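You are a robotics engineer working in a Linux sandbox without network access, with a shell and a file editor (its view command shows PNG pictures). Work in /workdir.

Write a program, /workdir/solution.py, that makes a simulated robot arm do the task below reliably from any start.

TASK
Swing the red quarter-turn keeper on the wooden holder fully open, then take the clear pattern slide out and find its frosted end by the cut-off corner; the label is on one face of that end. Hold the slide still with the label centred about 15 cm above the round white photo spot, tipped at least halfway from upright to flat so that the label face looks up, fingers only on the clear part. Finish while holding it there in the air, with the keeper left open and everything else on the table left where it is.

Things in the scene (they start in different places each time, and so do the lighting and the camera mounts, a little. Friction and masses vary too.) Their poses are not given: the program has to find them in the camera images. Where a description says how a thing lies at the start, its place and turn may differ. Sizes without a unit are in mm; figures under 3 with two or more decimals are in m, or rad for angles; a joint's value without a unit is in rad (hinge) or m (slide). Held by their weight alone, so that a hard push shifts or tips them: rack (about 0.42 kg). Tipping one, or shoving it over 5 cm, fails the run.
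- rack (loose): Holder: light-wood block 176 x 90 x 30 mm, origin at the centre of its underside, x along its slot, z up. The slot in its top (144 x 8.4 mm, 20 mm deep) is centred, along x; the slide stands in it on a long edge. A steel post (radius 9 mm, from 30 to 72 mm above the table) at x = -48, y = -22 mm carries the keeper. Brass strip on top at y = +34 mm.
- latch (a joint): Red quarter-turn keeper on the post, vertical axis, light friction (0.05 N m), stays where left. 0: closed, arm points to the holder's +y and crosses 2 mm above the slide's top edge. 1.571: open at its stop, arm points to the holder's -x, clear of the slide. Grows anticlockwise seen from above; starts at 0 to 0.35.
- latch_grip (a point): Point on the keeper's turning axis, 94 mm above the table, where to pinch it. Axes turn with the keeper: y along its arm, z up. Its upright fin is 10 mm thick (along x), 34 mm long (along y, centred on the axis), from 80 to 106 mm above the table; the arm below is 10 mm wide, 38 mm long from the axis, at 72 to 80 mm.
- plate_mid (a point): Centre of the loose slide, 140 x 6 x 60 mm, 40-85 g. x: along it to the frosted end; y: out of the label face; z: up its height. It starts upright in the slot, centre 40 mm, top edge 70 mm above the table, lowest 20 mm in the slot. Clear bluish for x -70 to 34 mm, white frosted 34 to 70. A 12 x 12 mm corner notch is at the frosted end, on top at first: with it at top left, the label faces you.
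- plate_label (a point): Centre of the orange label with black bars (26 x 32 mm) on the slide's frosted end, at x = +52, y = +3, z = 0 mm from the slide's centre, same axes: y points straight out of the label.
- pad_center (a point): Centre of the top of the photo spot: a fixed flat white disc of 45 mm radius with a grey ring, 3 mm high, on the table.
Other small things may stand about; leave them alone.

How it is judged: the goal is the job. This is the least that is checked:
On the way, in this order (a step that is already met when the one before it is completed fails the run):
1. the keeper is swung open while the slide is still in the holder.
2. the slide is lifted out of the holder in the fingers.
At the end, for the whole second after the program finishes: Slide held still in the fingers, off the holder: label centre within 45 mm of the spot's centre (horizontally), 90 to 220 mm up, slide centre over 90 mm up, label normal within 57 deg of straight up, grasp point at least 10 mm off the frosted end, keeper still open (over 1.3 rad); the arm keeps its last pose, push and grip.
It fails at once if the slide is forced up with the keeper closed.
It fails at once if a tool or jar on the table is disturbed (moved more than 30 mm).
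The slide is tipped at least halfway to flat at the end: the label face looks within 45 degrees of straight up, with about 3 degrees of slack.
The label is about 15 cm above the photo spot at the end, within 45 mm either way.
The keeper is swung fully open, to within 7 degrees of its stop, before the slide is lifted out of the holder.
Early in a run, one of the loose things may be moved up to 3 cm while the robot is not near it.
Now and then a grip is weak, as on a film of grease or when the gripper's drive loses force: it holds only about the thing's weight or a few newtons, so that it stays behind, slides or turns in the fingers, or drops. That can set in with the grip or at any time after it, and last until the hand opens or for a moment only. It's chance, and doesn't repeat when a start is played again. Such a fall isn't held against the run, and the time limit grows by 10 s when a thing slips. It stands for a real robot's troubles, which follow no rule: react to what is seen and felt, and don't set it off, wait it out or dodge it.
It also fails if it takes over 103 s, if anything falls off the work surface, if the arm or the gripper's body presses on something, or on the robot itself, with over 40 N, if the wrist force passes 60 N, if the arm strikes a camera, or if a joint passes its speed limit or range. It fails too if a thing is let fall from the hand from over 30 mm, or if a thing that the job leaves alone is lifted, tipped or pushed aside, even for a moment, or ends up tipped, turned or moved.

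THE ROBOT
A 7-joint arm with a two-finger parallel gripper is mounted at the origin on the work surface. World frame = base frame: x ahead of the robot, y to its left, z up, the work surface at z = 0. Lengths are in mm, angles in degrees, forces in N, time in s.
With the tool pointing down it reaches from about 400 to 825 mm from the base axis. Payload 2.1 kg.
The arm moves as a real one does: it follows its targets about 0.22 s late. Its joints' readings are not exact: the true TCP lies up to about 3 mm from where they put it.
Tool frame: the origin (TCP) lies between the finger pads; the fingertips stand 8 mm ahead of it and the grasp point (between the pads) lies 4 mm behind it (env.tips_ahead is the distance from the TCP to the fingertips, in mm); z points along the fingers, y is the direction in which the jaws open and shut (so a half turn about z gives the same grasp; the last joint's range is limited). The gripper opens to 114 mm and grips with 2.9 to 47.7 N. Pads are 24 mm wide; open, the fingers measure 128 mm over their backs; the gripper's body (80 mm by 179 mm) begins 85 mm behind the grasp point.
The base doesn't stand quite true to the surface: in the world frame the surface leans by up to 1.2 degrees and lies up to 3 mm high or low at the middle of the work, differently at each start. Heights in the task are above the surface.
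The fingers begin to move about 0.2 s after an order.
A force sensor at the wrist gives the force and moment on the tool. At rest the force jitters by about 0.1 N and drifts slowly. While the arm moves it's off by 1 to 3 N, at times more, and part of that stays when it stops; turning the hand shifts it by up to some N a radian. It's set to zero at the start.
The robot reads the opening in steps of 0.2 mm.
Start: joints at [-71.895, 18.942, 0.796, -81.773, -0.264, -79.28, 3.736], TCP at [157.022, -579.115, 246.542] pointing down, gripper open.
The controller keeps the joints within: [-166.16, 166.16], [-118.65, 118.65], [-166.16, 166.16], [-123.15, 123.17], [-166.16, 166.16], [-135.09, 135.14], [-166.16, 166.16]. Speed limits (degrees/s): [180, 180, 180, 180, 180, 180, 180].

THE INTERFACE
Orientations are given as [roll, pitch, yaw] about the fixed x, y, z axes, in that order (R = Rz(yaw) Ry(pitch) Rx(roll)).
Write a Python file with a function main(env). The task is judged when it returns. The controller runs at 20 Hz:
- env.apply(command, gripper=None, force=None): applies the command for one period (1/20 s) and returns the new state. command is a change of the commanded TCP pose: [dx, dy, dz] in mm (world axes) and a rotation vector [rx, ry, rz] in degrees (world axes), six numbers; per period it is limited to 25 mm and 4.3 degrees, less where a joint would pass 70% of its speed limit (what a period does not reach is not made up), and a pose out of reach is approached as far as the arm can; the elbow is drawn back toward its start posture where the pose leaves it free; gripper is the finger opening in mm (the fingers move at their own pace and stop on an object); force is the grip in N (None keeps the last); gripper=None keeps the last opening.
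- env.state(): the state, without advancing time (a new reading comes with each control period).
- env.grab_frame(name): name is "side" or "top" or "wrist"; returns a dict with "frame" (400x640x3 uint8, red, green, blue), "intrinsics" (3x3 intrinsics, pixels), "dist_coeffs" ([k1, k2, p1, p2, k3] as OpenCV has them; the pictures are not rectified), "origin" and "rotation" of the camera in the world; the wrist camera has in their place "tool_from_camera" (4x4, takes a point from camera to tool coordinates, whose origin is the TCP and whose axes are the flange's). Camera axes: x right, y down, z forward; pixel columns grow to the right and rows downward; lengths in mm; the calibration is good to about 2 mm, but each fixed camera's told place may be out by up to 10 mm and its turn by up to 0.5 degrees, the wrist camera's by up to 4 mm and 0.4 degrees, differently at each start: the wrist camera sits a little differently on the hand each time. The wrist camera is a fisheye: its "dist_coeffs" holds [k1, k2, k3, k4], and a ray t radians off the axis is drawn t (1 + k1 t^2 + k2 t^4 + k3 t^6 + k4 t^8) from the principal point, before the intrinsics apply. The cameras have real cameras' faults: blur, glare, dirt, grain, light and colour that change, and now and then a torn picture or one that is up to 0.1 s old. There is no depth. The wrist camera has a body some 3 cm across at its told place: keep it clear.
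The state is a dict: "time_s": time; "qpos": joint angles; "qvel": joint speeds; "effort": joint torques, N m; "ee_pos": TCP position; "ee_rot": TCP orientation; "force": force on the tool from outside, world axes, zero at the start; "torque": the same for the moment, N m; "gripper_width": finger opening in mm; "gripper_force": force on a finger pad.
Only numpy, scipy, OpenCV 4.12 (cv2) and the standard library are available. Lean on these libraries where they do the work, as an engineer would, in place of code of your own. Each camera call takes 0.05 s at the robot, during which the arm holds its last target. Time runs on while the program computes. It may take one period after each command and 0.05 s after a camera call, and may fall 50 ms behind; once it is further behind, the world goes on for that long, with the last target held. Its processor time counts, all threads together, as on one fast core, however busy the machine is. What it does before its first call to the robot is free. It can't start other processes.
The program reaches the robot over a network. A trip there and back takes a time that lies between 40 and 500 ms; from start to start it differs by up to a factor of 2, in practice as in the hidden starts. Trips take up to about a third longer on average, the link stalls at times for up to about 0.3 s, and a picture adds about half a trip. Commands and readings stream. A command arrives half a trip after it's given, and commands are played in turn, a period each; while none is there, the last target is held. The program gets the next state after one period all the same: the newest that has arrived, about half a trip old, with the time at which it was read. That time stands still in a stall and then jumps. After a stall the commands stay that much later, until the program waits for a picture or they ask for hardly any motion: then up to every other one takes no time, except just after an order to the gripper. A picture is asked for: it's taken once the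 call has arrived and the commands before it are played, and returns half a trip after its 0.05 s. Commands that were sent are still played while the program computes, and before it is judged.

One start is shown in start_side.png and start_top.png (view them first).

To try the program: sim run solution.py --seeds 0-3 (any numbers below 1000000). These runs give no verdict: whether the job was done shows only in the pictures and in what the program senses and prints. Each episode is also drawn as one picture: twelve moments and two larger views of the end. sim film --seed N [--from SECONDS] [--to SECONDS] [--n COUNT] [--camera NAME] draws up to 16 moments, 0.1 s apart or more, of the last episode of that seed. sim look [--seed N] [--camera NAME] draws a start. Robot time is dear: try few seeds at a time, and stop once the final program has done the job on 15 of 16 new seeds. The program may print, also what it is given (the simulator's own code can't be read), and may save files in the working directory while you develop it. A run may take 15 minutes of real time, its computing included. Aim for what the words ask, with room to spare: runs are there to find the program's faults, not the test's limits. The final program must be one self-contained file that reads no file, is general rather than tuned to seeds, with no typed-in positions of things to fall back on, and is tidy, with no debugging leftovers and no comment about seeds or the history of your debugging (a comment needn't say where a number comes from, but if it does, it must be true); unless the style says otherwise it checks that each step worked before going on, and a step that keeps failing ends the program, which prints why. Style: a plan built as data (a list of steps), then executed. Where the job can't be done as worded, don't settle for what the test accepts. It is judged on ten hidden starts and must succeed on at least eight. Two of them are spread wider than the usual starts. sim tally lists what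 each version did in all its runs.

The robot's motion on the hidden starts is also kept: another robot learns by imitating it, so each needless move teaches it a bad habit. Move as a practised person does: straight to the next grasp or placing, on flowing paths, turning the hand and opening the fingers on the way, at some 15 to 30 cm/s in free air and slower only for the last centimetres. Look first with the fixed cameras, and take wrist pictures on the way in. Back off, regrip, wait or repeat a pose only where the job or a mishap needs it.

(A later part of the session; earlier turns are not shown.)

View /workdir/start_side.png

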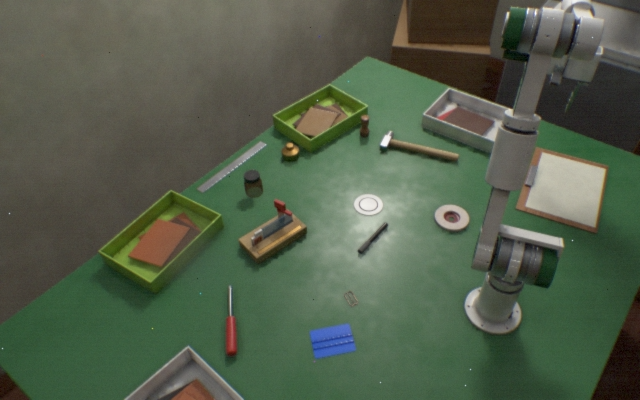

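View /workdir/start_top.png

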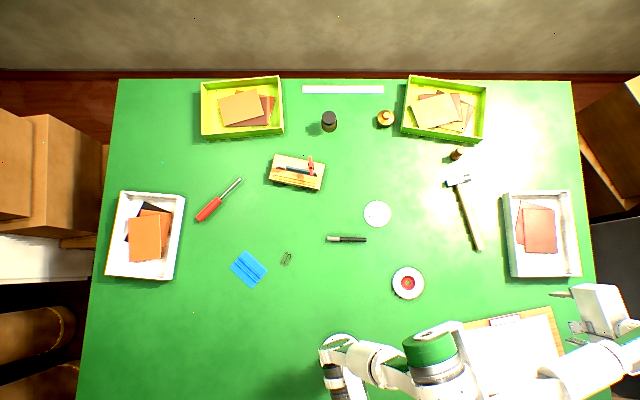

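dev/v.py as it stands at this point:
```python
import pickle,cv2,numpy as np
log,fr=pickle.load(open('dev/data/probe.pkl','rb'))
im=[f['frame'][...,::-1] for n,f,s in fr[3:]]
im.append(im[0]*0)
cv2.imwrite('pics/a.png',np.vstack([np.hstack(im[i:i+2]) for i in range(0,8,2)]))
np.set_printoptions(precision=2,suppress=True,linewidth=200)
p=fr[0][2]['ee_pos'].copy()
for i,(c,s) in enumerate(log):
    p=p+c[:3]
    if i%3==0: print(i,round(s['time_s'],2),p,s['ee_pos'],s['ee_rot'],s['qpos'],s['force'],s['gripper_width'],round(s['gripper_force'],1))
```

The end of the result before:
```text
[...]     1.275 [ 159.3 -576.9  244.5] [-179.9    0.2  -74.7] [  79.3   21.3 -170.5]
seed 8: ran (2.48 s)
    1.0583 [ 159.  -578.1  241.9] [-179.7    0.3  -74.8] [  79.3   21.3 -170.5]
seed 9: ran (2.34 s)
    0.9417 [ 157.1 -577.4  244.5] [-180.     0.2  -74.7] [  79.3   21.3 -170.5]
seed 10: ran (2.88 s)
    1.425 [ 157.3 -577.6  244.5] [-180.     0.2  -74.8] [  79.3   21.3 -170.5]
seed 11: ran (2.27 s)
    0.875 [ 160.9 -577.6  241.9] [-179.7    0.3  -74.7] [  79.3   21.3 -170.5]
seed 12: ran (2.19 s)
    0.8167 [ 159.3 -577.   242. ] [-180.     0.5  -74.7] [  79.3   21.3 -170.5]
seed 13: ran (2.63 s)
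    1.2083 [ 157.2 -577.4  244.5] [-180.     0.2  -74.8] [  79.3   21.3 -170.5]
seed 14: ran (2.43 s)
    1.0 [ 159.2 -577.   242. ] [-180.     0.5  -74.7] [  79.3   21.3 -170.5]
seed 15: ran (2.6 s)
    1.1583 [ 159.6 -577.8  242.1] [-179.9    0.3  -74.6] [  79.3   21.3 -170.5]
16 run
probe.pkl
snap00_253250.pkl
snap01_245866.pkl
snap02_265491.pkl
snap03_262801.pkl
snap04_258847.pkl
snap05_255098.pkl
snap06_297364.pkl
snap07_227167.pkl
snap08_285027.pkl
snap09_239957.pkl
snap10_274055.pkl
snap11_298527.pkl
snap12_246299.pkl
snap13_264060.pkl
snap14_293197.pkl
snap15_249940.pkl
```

```bash
cd /workdir; cat > dev/v.py <<'E'
import pickle,cv2,numpy as np,glob
S=[pickle.load(open(f,'rb')) for f in sorted(glob.glob('dev/data/snap*'))]
g=lambda a:(255*(a/255.)**.6).astype('u1')
im=[g(fr['wrist']['frame'][200:,:,::-1]) for fr,s in S]
cv2.imwrite('pics/a.png',np.vstack([np.hstack(im[i:i+2]) for i in range(0,16,2)]))
im=[fr['side']['frame'][80:340,150:500,::-1] for fr,s in S]
cv2.imwrite('pics/b.png',np.vstack([np.hstack(im[i:i+4]) for i in range(0,16,4)]))
log,fr=pickle.load(open('dev/data/probe.pkl','rb'))
im=[cv2.resize(g(fr[i][1]['frame'][200:,100:450,::-1]),None,fx=3,fy=3,interpolation=cv2.INTER_CUBIC) for i in (3,5)]
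im.append(cv2.resize(fr[5][1]['frame'][30:270,110:460,::-1],None,fx=3,fy=3,interpolation=cv2.INTER_CUBIC))
cv2.imwrite('pics/c.png',np.vstack(im))
print([f['wrist']['intrinsics'][[0,1,0,1],[0,1,2,2]] for f,s in S[:4]],[s['gripper_width'] for f,s in S])
E
python3 dev/v.py
```

View /workdir/pics/a.png

View /workdir/pics/b.png

View /workdir/pics/c.png

```text
[array([419.3, 419. , 319.5, 199.5]), array([419.3, 419. , 319.5, 199.5]), array([419.3, 419. , 319.5, 199.5]), array([419.3, 419. , 319.5, 199.5])] [113.55999999999999, 113.55999999999999, 113.55999999999999, 113.55999999999999, 113.55999999999999, 113.55999999999999, 113.55999999999999, 113.55999999999999, 113.55999999999999, 113.55999999999999, 113.55999999999999, 113.55999999999999, 113.55999999999999, 113.55999999999999, 113.55999999999999, 113.55999999999999]
```

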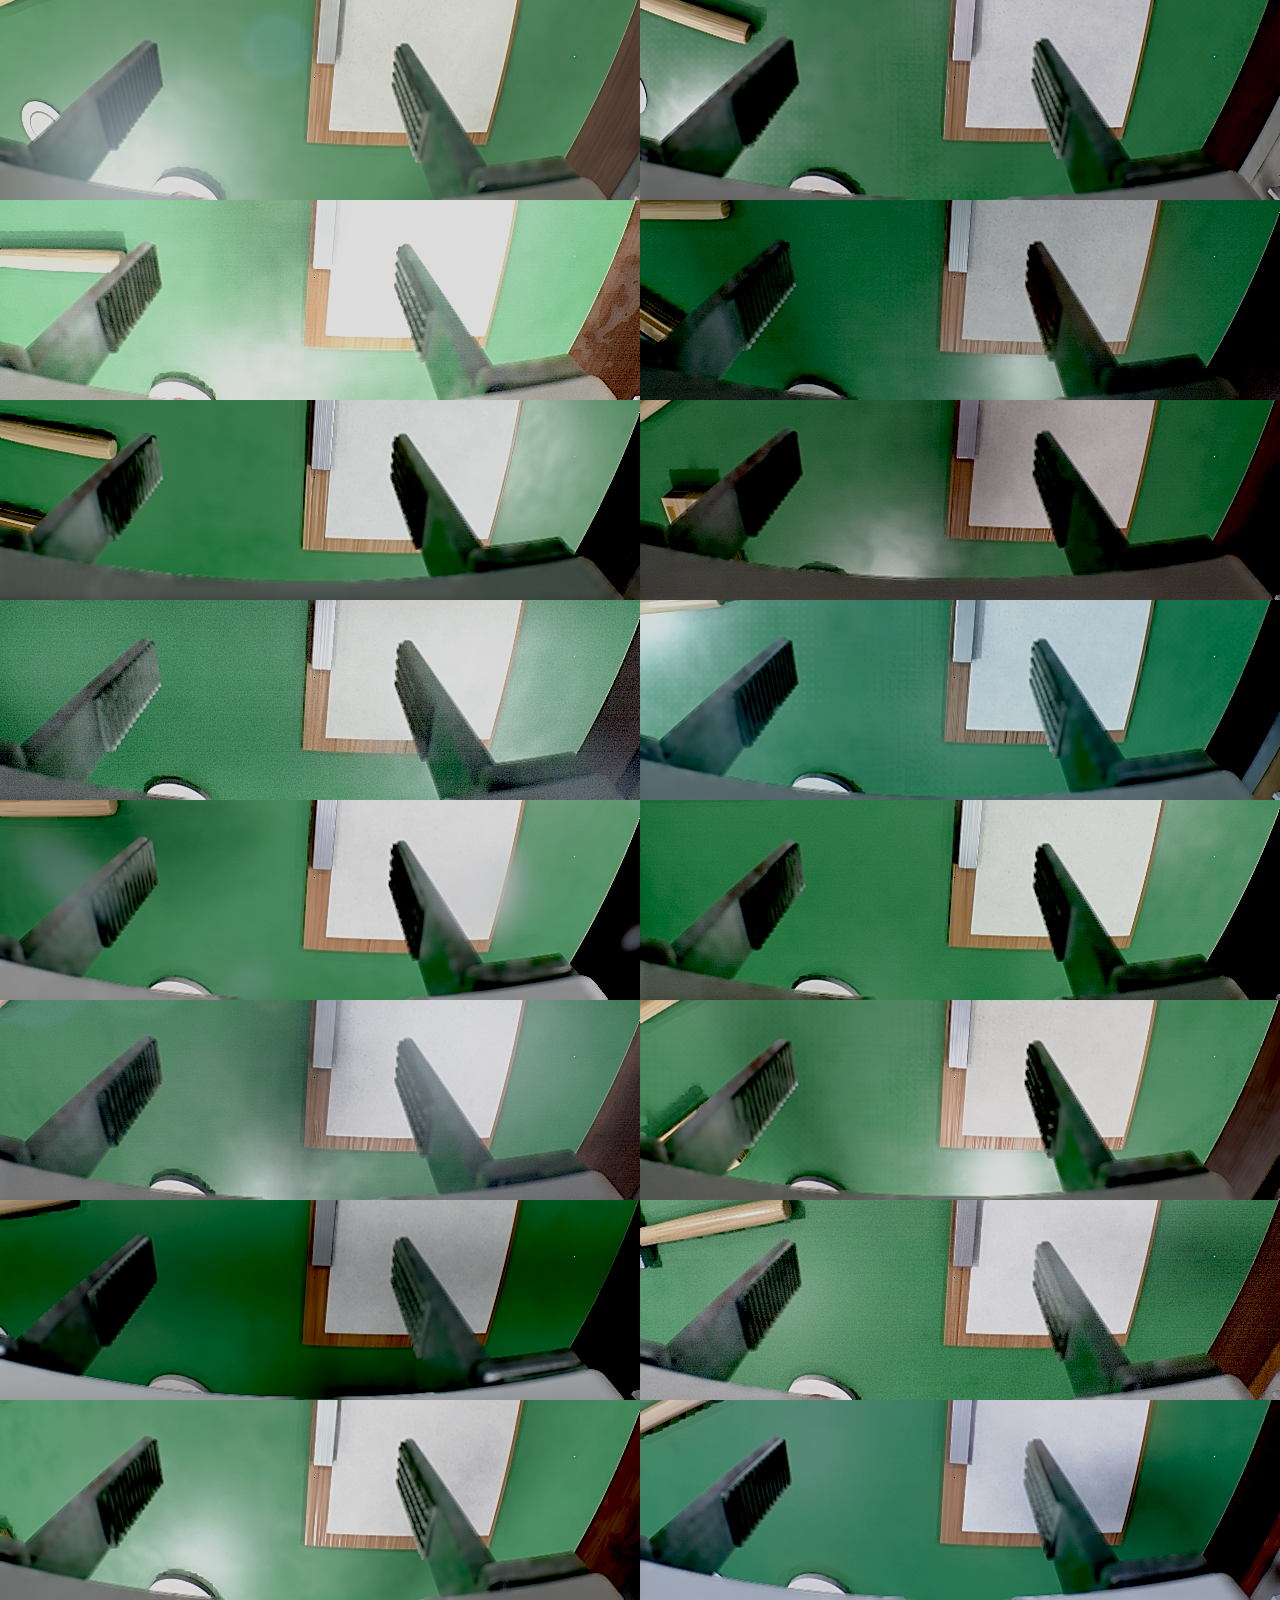

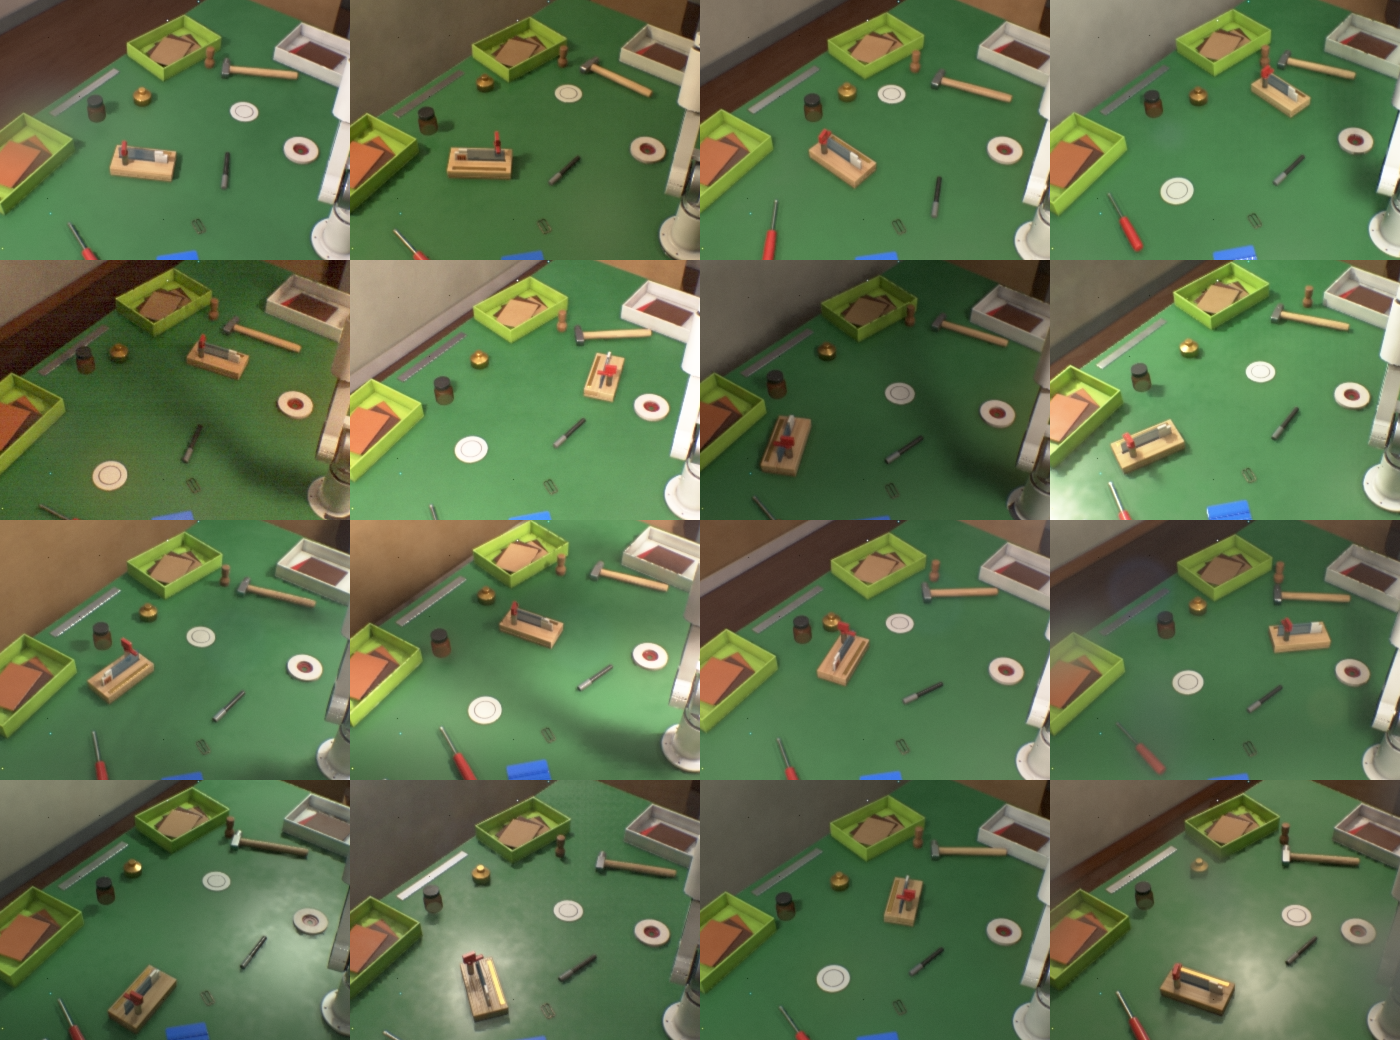

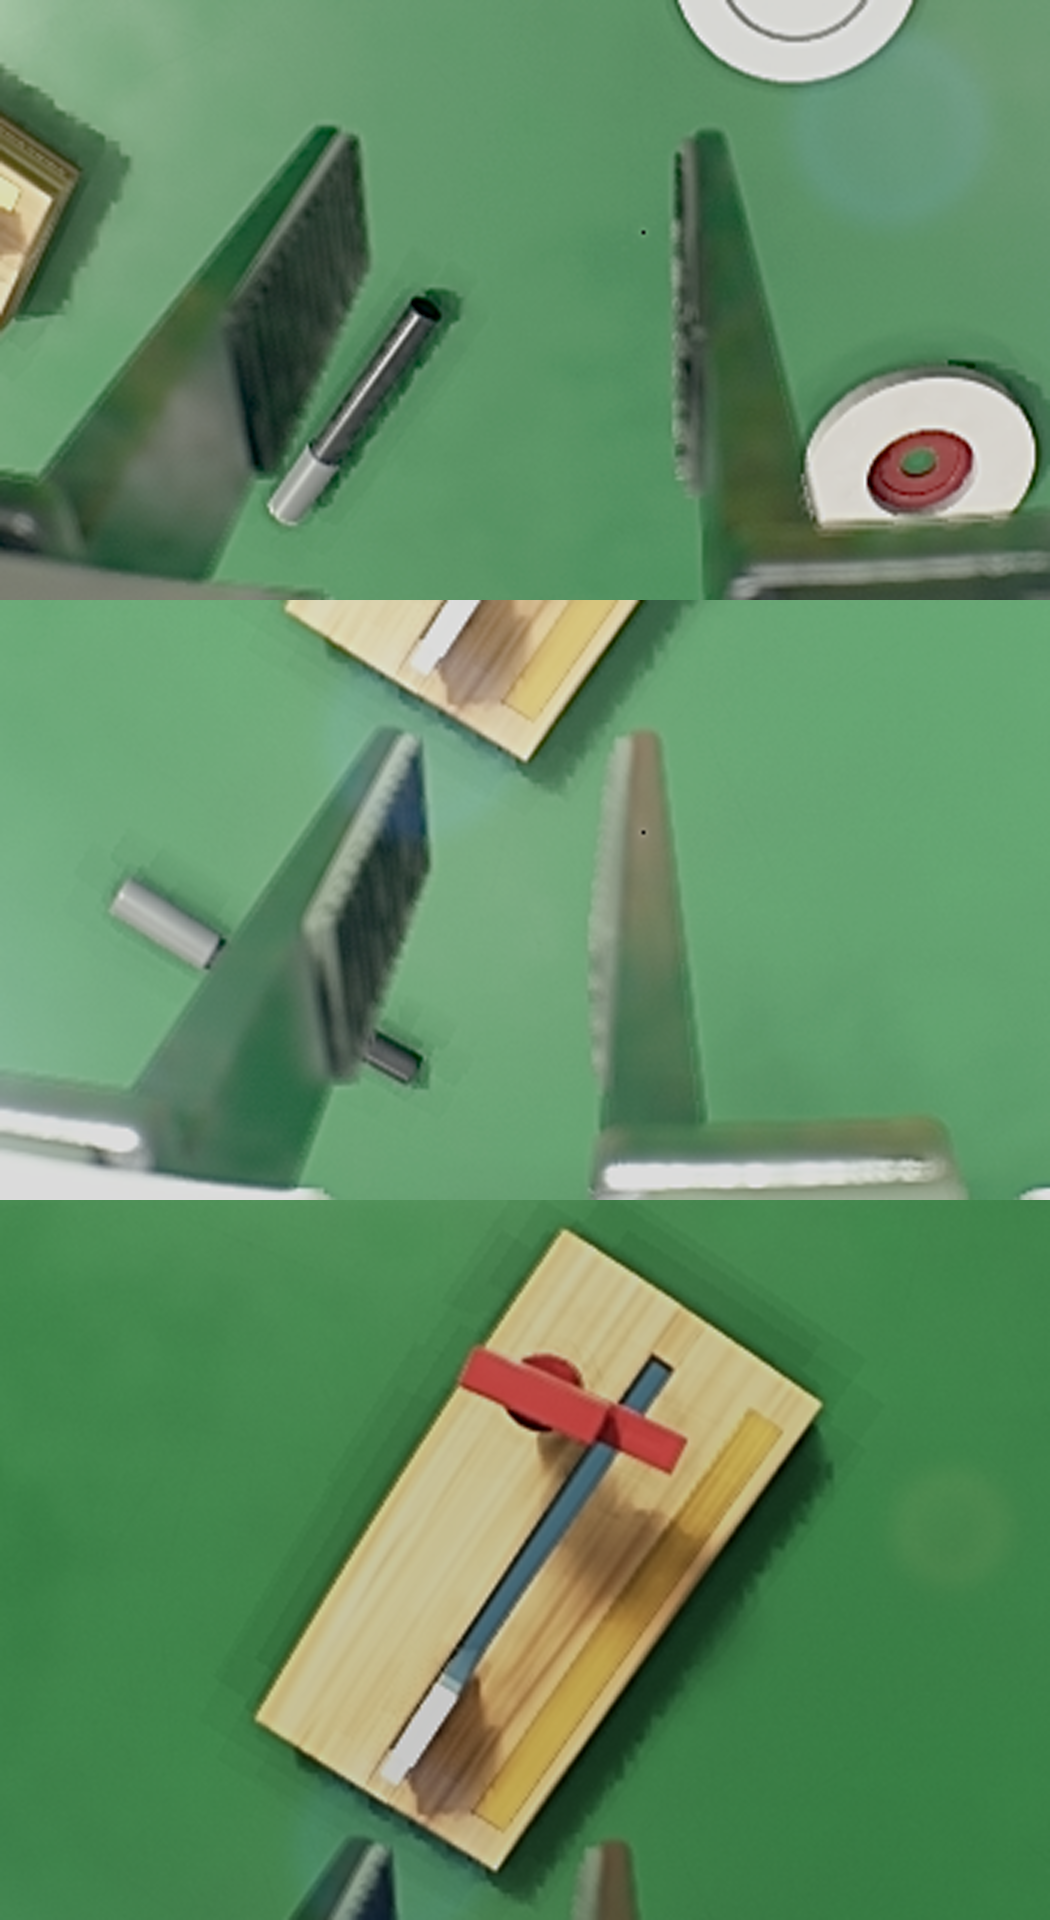

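```bash
cd /workdir; cat > dev/vis.py <<'E'
import itertools
import cv2
import numpy as np
from scipy.ndimage import gaussian_filter1d
from scipy.optimize import least_squares
from scipy.spatial.transform import Rotation

def frame(pose):
    """4x4 transform of a pose [x, y, z, roll, pitch, yaw]."""
    T = np.eye(4)
    T[:3, :3] = Rotation.from_euler("xyz", pose[3:], degrees=True).as_matrix()
    T[:3, 3] = pose[:3]
    return T

def place(T, points):
    return np.asarray(points, float) @ T[:3, :3].T + T[:3, 3]

class View:
    def __init__(self, shot, world_from_camera, fisheye):
        self.rgb = cv2.GaussianBlur(shot["frame"].astype(np.float32), (0, 0), 0.7)
        self.K = np.asarray(shot["intrinsics"], float)
        self.dist = np.asarray(shot["dist_coeffs"], float)
        self.T = world_from_camera
        self.lens = cv2.fisheye if fisheye else cv2

    def project(self, points):
        local = place(np.linalg.inv(self.T), points).reshape(-1, 1, 3)
        return self.lens.projectPoints(local, np.zeros(3), np.zeros(3), self.K, self.dist)[0].reshape(-1, 2)

    def flatten(self, image, plane, half, step):
        size = tuple(int(2 * h / step) + 1 for h in half)
        C = np.linalg.inv(self.T) @ plane
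        H = C[:3][:, [0, 1, 3]] @ [[step, 0, -half[0]], [0, step, -half[1]], [0, 0, 1]]
        u, v = self.lens.initUndistortRectifyMap(self.K, self.dist, np.linalg.inv(H), np.eye(3), size, cv2.CV_32FC1)
        return cv2.remap(image, u, v, cv2.INTER_LINEAR, borderMode=cv2.BORDER_REPLICATE)

def ratio(rgb, a, b):
    return (rgb[..., a] - rgb[..., b]) / (rgb[..., a] + rgb[..., b] + 25)

def match(image, template):
    pad = template.shape[0] // 2
    image = cv2.copyMakeBorder(image, pad, pad, pad, pad, cv2.BORDER_REPLICATE)
    return cv2.matchTemplate(image, template.astype(np.float32), cv2.TM_CCOEFF_NORMED)

def fixed(shot): return View(shot, frame(np.r_[shot['origin'], shot['rotation']]), False)

STEP=4.
def correlate(image, inside, window):
    """Normalised correlation of the image with a shape, within a window around the shape."""
    window = window.astype(np.float32) / window.sum()
    shape = inside - (inside * window).sum()
    mean = cv2.filter2D(image, -1, window)
    spread = np.maximum(cv2.filter2D(image * image, -1, window) - mean * mean, 0) + 0.02 ** 2
    return cv2.filter2D(image, -1, (shape * window).astype(np.float32)) / np.sqrt(spread * (shape * shape * window).sum())

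def search_holder(views, centre, half, z0=0):
    level = lambda z: frame([*centre, z+z0, 0, 0, 0])
    wood, red = [], 0
    for v in views:
        wood.append(v.flatten(np.minimum(ratio(v.rgb, 0, 1), 0.12) + 0.5 * np.minimum(ratio(v.rgb, 0, 2), 0.3), level(20), half, STEP))
        r = v.flatten(ratio(v.rgb, 0, 1), level(92), half, STEP)
        r = np.maximum(r, 0)
        r = cv2.GaussianBlur(r, (0, 0), 6 / STEP) - cv2.GaussianBlur(r, (0, 0), 25 / STEP)
        red = red + np.clip(cv2.dilate(r, np.ones((5, 5))) / 0.2, 0, 1) / len(views)
    gx, gy = np.meshgrid(*[np.arange(-32, 33) * STEP] * 2)
    res=[]
    for yaw in range(0, 180, 10):
        c, s = np.cos(np.radians(yaw)), np.sin(np.radians(yaw))
        out = np.maximum(abs(c * gx + s * gy) - 88, abs(c * gy - s * gx) - 45)
        block = np.mean([correlate(w, out < 2, out < 26) for w in wood], 0)
        for flip in (1, -1):
            post = flip * np.array([-48 * c + 22 * s, -48 * s - 22 * c]) / STEP
            rr = cv2.warpAffine(red, np.c_[np.eye(2), -post], red.shape[::-1])
            score = block + 0.4 * rr
            _, top, _, at = cv2.minMaxLoc(score)
            res.append((top, *(np.array(at) * STEP - half + centre), yaw + 90 * (1 - flip), block[at[::-1]], rr[at[::-1]]))
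    res.sort(reverse=True)
    return np.array(res)

def search_spot(views, centre, half):
    gx, gy = np.meshgrid(*[np.arange(-17, 18) * STEP] * 2)
    r = np.hypot(gx, gy)
    maps=[correlate(v.flatten(v.rgb.min(2) / 255, frame([*centre, 3, 0, 0, 0]), half, STEP), r < 45, r < 66) for v in views]
    score=np.mean([cv2.dilate(m,np.ones((5,5))) for m in maps],0)
    _, top, _, at = cv2.minMaxLoc(score)
    out=[]
    for m in maps:
        mask=cv2.circle(np.zeros(m.shape,'u1'),at,7,1,-1)
        _,t,_,a=cv2.minMaxLoc(m,mask); out+= [t,*(np.array(a)*STEP-half+centre)]
    cv2.circle(score,at,15,0,-1)
    return top,score.max(),out
E
cat > dev/t1.py <<'E'
import pickle,glob,time
from vis import *
np.set_printoptions(precision=2,suppress=True,linewidth=200)
S=[pickle.load(open(f,'rb')) for f in sorted(glob.glob('dev/data/snap*'))]
for fr,s in S:
    t=time.process_time()
    V=[fixed(fr[n]) for n in('top','side')]
    c,h=np.array([580.,0]),np.array([320.,500])
    r=search_holder(V,c,h); far=r[np.hypot(*(r[:,1:3]-r[0,1:3]).T)>60]; fl=r[abs((r[:,3]-r[0,3]+180)%360-180)>90]
    a,b,o=search_spot(V,c,h)
    print(r[0],far[0,0].round(2) if len(far) else 0,fl[0,0].round(2),'|',round(a,2),round(float(b),2),np.array(o),round(time.process_time()-t,2))
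E
python3 dev/t1.py
```

```text
[  1.11 572.   132.   210.     0.72   0.99] 0.79 0.79 | 0.95 0.77 [   0.96  472.   -252.      0.95  476.   -236.  ] 0.44
[  1.14 572.   136.    40.     0.74   1.  ] 0.75 0.82 | 0.94 0.65 [   0.95  572.   -292.      0.93  576.   -296.  ] 0.42
[  1.03 568.   124.   180.     0.69   0.84] 0.81 0.8 | 0.94 0.59 [   0.95  652.   -204.      0.95  628.   -188.  ] 0.46
[   1.11  512.   -236.    170.      0.71    1.  ] 0.81 0.8 | 0.96 0.54 [  0.96 524.   252.     0.95 528.   236.  ] 0.42
[   1.11  516.   -228.    190.      0.71    1.  ] 0.84 0.84 | 0.96 0.56 [  0.97 492.   296.     0.95 492.   300.  ] 0.46
[   1.25  412.   -244.    290.      0.85    1.  ] 0.8 0.9 | 0.96 0.61 [  0.96 556.   220.     0.95 556.   224.  ] 0.43
[  1.17 616.   264.   300.     0.77   1.  ] 0.78 0.88 | 0.94 0.66 [   0.95  504.   -108.      0.94  512.   -104.  ] 0.41
[  1.16 572.   292.   250.     0.76   1.  ] 0.8 0.77 | 0.95 0.67 [   0.95  512.   -144.      0.95  512.   -132.  ] 0.45
[  1.09 632.   140.    80.     0.69   1.  ] 0.83 0.83 | 0.95 0.59 [   0.95  560.   -144.      0.95  552.   -152.  ] 0.45
[  0.84 584.   -88.   200.     0.6    0.6 ] 0.7 0.66 | 0.9 0.47 [  0.89 480.   232.     0.95 500.   232.  ] 0.47
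[  0.97 628.    72.   110.     0.61   0.88] 0.66 0.73 | 0.88 0.68 [   0.95  616.   -180.      0.95  596.   -152.  ] 0.47
[   1.   436.  -228.   220.     0.6    1. ] 0.81 0.81 | 0.96 0.58 [  0.96 584.   124.     0.95 580.   140.  ] 0.46
[  1.22 432.   312.   280.     0.83   0.97] 0.77 0.88 | 0.94 0.55 [   0.96  560.   -184.      0.93  572.   -188.  ] 0.46
[  1.15 472.   256.   150.     0.75   1.  ] 0.78 0.87 | 0.94 0.67 [   0.93  480.   -136.      0.94  492.   -144.  ] 0.41
[   1.16  540.   -124.    300.      0.76    1.  ] 0.79 0.85 | 0.95 0.64 [  0.94 512.   240.     0.96 496.   232.  ] 0.44
[  1.18 440.   256.   200.     0.79   0.97] 0.82 0.85 | 0.94 0.51 [   0.95  412.   -152.      0.94  404.   -144.  ] 0.44
```

```bash
cd /workdir; cat >> dev/vis.py <<'E'

def find_edges(feature, pixels, normals, reach):
    """Along each normal, the offset at which the feature falls most steeply, and how steeply."""
    steps = np.arange(-reach, reach + 0.25, 0.5)
    along = normals[:, ::-1] * [1, -1]
    profile = 0
    for side in (-1.5, 0, 1.5):
        at = ((pixels + side * along)[:, None] + steps[:, None] * normals[:, None]).astype(np.float32)
        profile = profile + cv2.remap(feature, at, None, cv2.INTER_LINEAR, borderMode=cv2.BORDER_REPLICATE) / 3
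    fall = -2 * gaussian_filter1d(profile, 1.2, axis=1, order=1, mode="nearest")
    k = 1 + np.argmax(fall[:, 1:-1] * (1 - 0.4 * (steps[1:-1] / reach) ** 2), axis=1)
    a, b, c = (fall[np.arange(len(k)), k + i] for i in (-1, 0, 1))
    return steps[k] + np.clip(0.25 * (a - c) / np.minimum(a - 2 * b + c, -1e-6), -0.5, 0.5), b
E
cat > dev/t2.py <<'E'
import pickle,glob,time
from vis import *
np.set_printoptions(precision=2,suppress=True,linewidth=200)
S=[pickle.load(open(f,'rb')) for f in sorted(glob.glob('dev/data/snap*'))]
V=[View(fr['wrist'],np.array(fr['wrist']['tool_from_camera']),True) for fr,s in S]
w=113.56/2
# mean image
L=np.mean([np.log(v.rgb.sum(2)+30) for v in V],0)
im=cv2.resize((255*(V[1].rgb/255)**.6).astype('u1')[200:,:,::-1],None,fx=3,fy=3,interpolation=cv2.INTER_CUBIC)
for sg in(1,-1):
  for a,b in [((12,0,8),(12,7,8)),((12,0,8),(-12,0,8)),((-12,0,8),(-12,0,-36)),((12,7,8),(12,15,-70)),((12,0,8),(12,0,-36))]:
    P=np.linspace(a,b,20); P[:,1]=sg*(P[:,1]+w)
    for p in V[1].project(P): cv2.circle(im,(int(p[0]*3+1),int((p[1]-200)*3+1)),1,(0,0,255),-1)
cv2.imwrite('pics/a.png',im)
E
python3 dev/t2.py
```

View /workdir/pics/a.png

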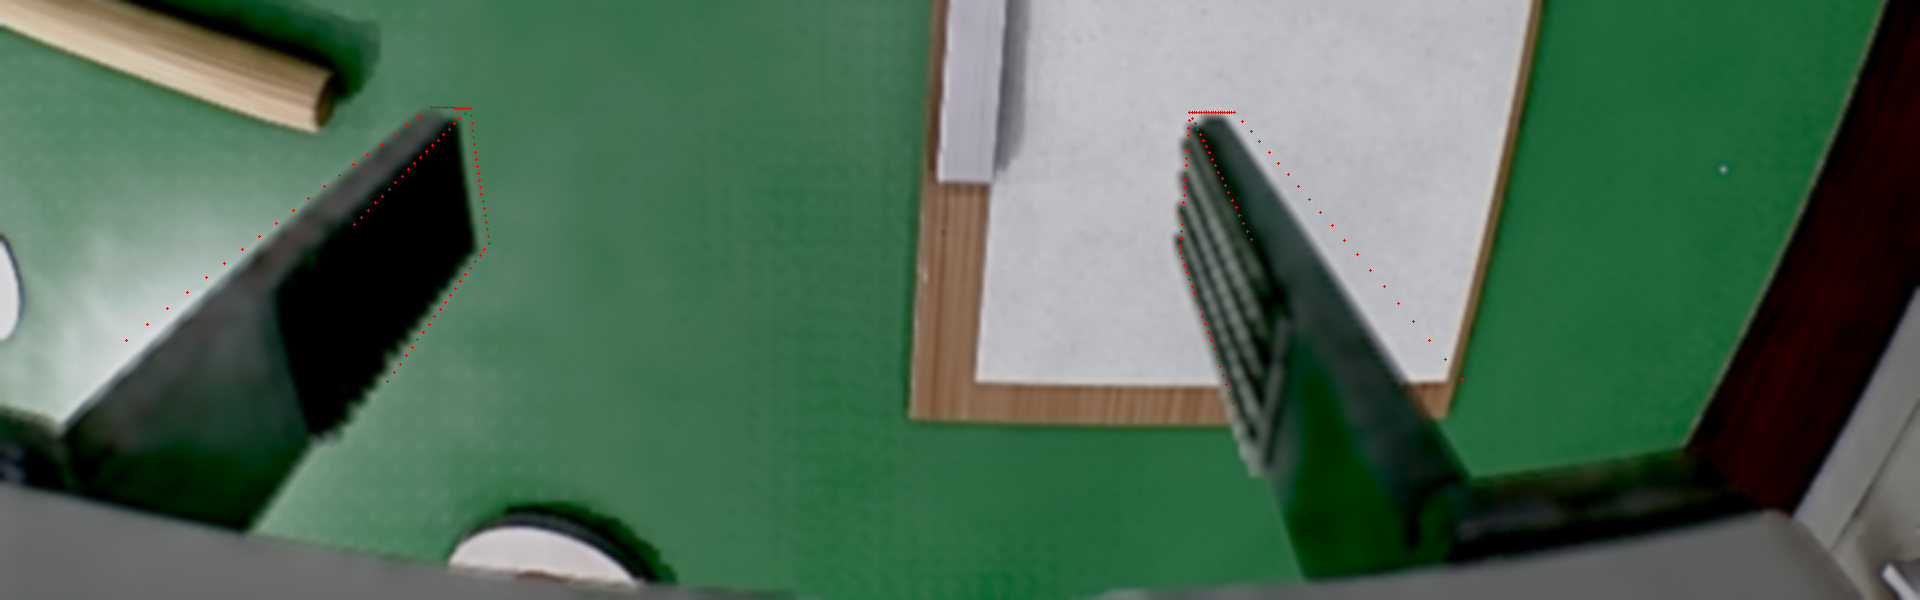

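```bash
cd /workdir; cat > dev/t2.py <<'E'
import pickle,glob,time
from vis import *
np.set_printoptions(precision=2,suppress=True,linewidth=200)
S=[pickle.load(open(f,'rb')) for f in sorted(glob.glob('dev/data/snap*'))]
V=[View(fr['wrist'],np.array(fr['wrist']['tool_from_camera']),True) for fr,s in S]
T0=V[0].T.copy(); w=113.56/2
def model(sh):
    a,y0,yb,yc,zt=sh
    loop=np.array([(a,yc,-62),(a,yb,zt),(a,y0,zt),(-a,y0,zt),(-a,y0,-40)])
    P=[];Q=[];sgn=[]
    for sg in(1,-1):
        L=loop+[0,w,0]; L[:,1]*=sg
        for i,(n,m) in enumerate([(14,.08),(4,.35),(8,.15),(10,.1)]):
            u=np.linspace(m,1-m,n)[:,None]; P.append(L[i]+u*(L[i+1]-L[i])); Q.append(L[i]+(u+.01)*(L[i+1]-L[i])); sgn+=[sg]*n
    return np.vstack(P),np.vstack(Q),np.array(sgn)
def setT(v,d): v.T=T0@frame(d)
sh=np.array([12,0,7,7,8.]);D=np.zeros((16,6))
for reach in(10,6,3,3):
    P,Q,sg=model(sh);obs=[]
    for v,d in zip(V,D):
        setT(v,d);p=v.project(P);t=v.project(Q)-p;t/=np.linalg.norm(t,axis=1)[:,None];n=t[:,::-1]*[-1,1]*sg[:,None]
        o,st=find_edges(-np.sqrt(v.rgb[...,1]+4),p,n,reach);obs.append((p+o[:,None]*n,n,st))
    def res(x):
        P=model(x[:5])[0];r=[]
        for v,d,(q,n,st) in zip(V,x[5:].reshape(-1,6),obs):
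            setT(v,d);r+=[((v.project(P)-q)*n).sum(1)*(st>.1),d/[4,4,4,.4,.4,.4]]
        return np.concatenate(r)
    x=least_squares(res,np.r_[sh,D.ravel()],loss='soft_l1',f_scale=.7).x;sh=x[:5];D=x[5:].reshape(-1,6)
    r=res(x).reshape(16,-1)[:,:-6];print(sh,np.median(abs(r)),(abs(r)<1).mean(1))
print(D,D.mean(0),D.std(0));print(np.median(r,0));print(np.median([o[2] for o in obs],0))
E
python3 dev/t2.py
```

```text
[11.09 -1.15  4.8   8.05  1.8 ] 0.43899623938536086 [0.82 0.83 0.71 0.76 0.72 0.75 0.89 0.78 0.72 0.79 0.75 0.67 0.56 0.89 0.62 0.56]
[11.59  0.31  6.36  9.56  6.93] 0.39758464087278356 [0.78 0.9  0.72 0.93 0.78 0.75 0.88 0.78 0.75 0.83 0.85 0.83 0.51 0.96 0.81 0.57]
[11.73  0.07  5.94  9.06  6.01] 0.37095985810542276 [0.85 0.85 0.78 0.86 0.86 0.76 0.92 0.88 0.9  0.83 0.86 0.81 0.69 0.97 0.86 0.72]
[11.72 -0.04  5.81  8.91  5.62] 0.36860015898654286 [0.85 0.83 0.81 0.83 0.82 0.75 0.94 0.9  0.88 0.85 0.86 0.78 0.65 0.99 0.88 0.68]
[[ 1.3  -0.38 -2.04  0.42 -0.3  -0.18]
 [ 1.1   2.17  1.1   0.5   0.02  0.14]
 [ 0.42 -1.53  0.96  0.12 -0.15 -0.  ]
 [ 3.46 -0.19  0.35  0.19  0.17  0.05]
 [ 1.66  1.66  0.87 -0.14  0.09  0.61]
 [ 0.69  4.61 -1.33  0.25 -0.19 -0.1 ]
 [ 0.11  0.09  3.55  0.04  0.05  0.11]
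 [ 2.38  1.84  0.22  0.46 -0.07  0.11]
 [ 3.85  1.61  1.06  0.73 -0.36  0.23]
 [ 1.56 -1.14 -1.71  0.26 -0.51 -0.01]
 [-0.4   1.16  0.53  0.12 -0.01 -0.02]
 [ 4.38  0.08 -1.36  0.28 -0.08  0.29]
 [-0.42 -0.7  -0.37 -0.03  0.82  1.96]
 [-0.27 -0.28 -0.39  0.16  0.18 -0.03]
 [-0.51  0.97  1.57  0.14 -0.16 -0.05]
 [-2.97 -6.56 -0.75 -1.54  2.51  1.54]] [1.02 0.21 0.14 0.12 0.13 0.29] [1.82 2.29 1.39 0.48 0.68 0.58]
[ 0.11  0.09  0.13  0.15  0.17  0.18  0.21  0.17  0.18  0.15  0.12  0.09  0.11  0.07 -0.34 -0.21  0.27  1.9  -0.03 -0.63  0.32 -0.86  0.55 -0.95 -0.03 -0.71  0.44  0.46  0.4   0.41  0.43  0.39  0.43
  0.44  0.43  0.38 -0.2  -0.21 -0.31 -0.34 -0.27 -0.39 -0.43 -0.26 -0.28 -0.41 -0.15 -0.18 -0.27 -0.34 -0.4  -0.2   0.72  1.68 -0.06  0.06  0.07  0.01 -0.04 -0.07 -0.06 -0.11  0.    0.    0.   -0.04
 -0.25 -0.37 -0.39 -0.42 -0.79 -0.75]
[1.73 1.74 1.75 1.77 1.72 1.83 1.86 1.88 1.89 1.99 2.03 2.01 2.09 2.12 2.05 1.8  1.46 1.74 1.86 2.18 1.76 2.57 1.97 2.34 1.94 1.86 2.26 2.24 2.38 2.15 2.25 2.12 2.19 2.14 1.99 1.91 0.55 0.57 0.77
 0.84 0.87 1.   0.99 0.81 0.96 0.79 0.72 0.76 0.72 0.64 0.61 0.67 0.74 0.78 1.48 1.4  1.39 1.38 1.39 1.43 1.25 1.12 1.23 1.16 1.21 1.16 1.28 1.34 1.22 1.25 1.35 1.29]
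```

```bash
cd /workdir; python3 - <<'E'
s=open('dev/t2.py').read()
s=s.replace("for reach in(10,6,3,3):","""sh=np.array([11.8,0,6,9,7.])
F=[-np.sqrt(v.rgb[...,1]+4) for v in V]
P,Q,sg=model(sh)
for v,d,f in zip(V,D,F):
    p=v.project(P);t=v.project(Q)-p;t/=np.linalg.norm(t,axis=1)[:,None];n=t[:,::-1]*[-1,1]*sg[:,None]
    g=np.stack(np.meshgrid(*[np.arange(-14,15.)]*2),-1).reshape(-1,1,2)
    a,b=[cv2.remap(f,(p+g+k*n).astype('f4'),None,1) for k in(-1.5,1.5)]
    sc=np.tanh((a-b)/1.).mean(1);k=sc.argmax();d[:2]=-g[k,0]*190/419;print(g[k],sc[k])
for reach in(4,3,2.5,2.5):""").replace("d/[4,4,4,.4,.4,.4]","d/[4,4,4,.1,.1,.1]").replace("f_scale=.7","f_scale=.5")
s+='''
P=model(sh)[0];ims=[]
for v,d in zip(V,D):
    setT(v,d);im=cv2.resize((255*(v.rgb/255)**.6).astype('u1')[230:370,30:490,::-1],None,fx=2,fy=2,interpolation=cv2.INTER_CUBIC)
    for p in v.project(P): cv2.circle(im,(int((p[0]-30)*2+1),int((p[1]-230)*2+1)),1,(0,0,255),-1)
    ims.append(im)
cv2.imwrite('pics/a.png',np.vstack([np.hstack(ims[i:i+2]) for i in range(4,16,2)]))
'''
open('dev/t2.py','w').write(s)
E
python3 dev/t2.py
```

View /workdir/pics/a.png

```text
[[-1.  5.]] 0.96454364
[[-2.  0.]] 0.97624713
[[0. 5.]] 0.93404686
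[[-9.  3.]] 0.97272015
[[-2. -4.]] 0.9237618
[[-1. -8.]] 0.95638317
[[-1.  0.]] 0.8064463
[[-5.  0.]] 0.9691692
[[-6.  4.]] 0.77749705
[[1. 6.]] 0.9600059
[[ 1. -1.]] 0.9558239
[[-8.  4.]] 0.8746407
[[-4. -2.]] 0.88000417
[[-1.  3.]] 0.978632
[[2. 0.]] 0.96219635
[[-11.  -1.]] 0.9068324
[11.58 -0.17  5.74  9.13  5.06] 0.4107629240020882 [0.81 0.82 0.76 0.81 0.89 0.74 0.88 0.82 0.78 0.83 0.83 0.89 0.86 0.94 0.85 0.9 ]
[11.63 -0.19  5.62  8.97  4.89] 0.3742741865866736 [0.81 0.85 0.78 0.85 0.89 0.75 0.93 0.86 0.83 0.86 0.85 0.76 0.89 0.97 0.88 0.94]
[11.63 -0.21  5.59  8.93  4.77] 0.3625215933891026 [0.82 0.89 0.76 0.88 0.89 0.75 0.92 0.9  0.83 0.88 0.86 0.85 0.9  0.99 0.88 0.94]
[11.64 -0.21  5.59  8.93  4.78] 0.3715908661378294 [0.83 0.89 0.76 0.86 0.89 0.76 0.93 0.89 0.83 0.89 0.85 0.85 0.88 0.99 0.89 0.93]
[[ 0.53 -1.3  -2.23  0.02 -0.1  -0.23]
 [ 0.98  1.09  1.19  0.04  0.01  0.05]
 [ 0.05 -1.57  0.53  0.   -0.04 -0.03]
 [ 3.85 -0.47  0.37  0.    0.03  0.05]
 [ 1.11  2.42 -2.03 -0.03  0.01  0.08]
 [ 0.2   4.14 -1.67  0.   -0.05 -0.06]
 [ 0.11  0.22  3.08 -0.01  0.01  0.04]
 [ 2.04  0.81  0.26  0.03 -0.01  0.02]
 [ 2.48 -0.32  0.95  0.02 -0.01  0.05]
 [ 0.72 -1.6  -2.    0.01 -0.28 -0.06]
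 [-0.4   1.11  0.33 -0.   -0.02 -0.02]
 [ 3.9  -0.54 -1.59  0.    0.    0.13]
 [ 1.2   1.74  1.2   0.01  0.08  0.03]
 [ 0.23 -0.42 -0.42  0.    0.02  0.01]
 [-0.89  0.85  1.23  0.   -0.05 -0.06]
 [ 4.66  1.38  1.64  0.08  0.06  0.  ]] [ 1.3   0.47  0.05  0.01 -0.02 -0.  ] [1.59 1.5  1.51 0.02 0.08 0.08]
[ 0.1   0.13  0.18  0.21  0.22  0.2   0.22  0.14  0.14  0.12  0.08  0.03  0.01 -0.04 -0.31 -0.21  0.17  1.52  0.04 -0.65  0.3  -0.86  0.41 -0.87 -0.07 -0.43  0.45  0.52  0.45  0.4   0.41  0.4   0.43
  0.38  0.41  0.44 -0.09 -0.23 -0.15 -0.4  -0.4  -0.45 -0.43 -0.23 -0.36 -0.3  -0.1  -0.07 -0.13 -0.28 -0.22  0.05  1.22  1.49 -0.13 -0.06  0.05  0.   -0.02 -0.01 -0.03 -0.09 -0.06 -0.19 -0.12 -0.23
 -0.39 -0.44 -0.45 -0.56 -0.52 -0.59]
[1.73 1.71 1.73 1.78 1.74 1.83 1.86 1.89 1.9  2.   2.04 2.03 2.09 2.13 2.02 1.8  1.46 1.51 1.85 2.11 1.78 2.56 1.97 2.28 1.95 1.81 2.29 2.26 2.38 2.12 2.15 2.1  2.1  2.09 2.   1.94 0.58 0.59 0.82
 0.8  0.88 0.93 0.87 0.78 0.72 0.7  0.72 0.68 0.61 0.58 0.54 0.56 0.58 0.72 1.45 1.42 1.4  1.36 1.4  1.44 1.33 1.29 1.29 1.29 1.3  1.31 1.29 1.44 1.31 1.28 1.34 1.37]
```

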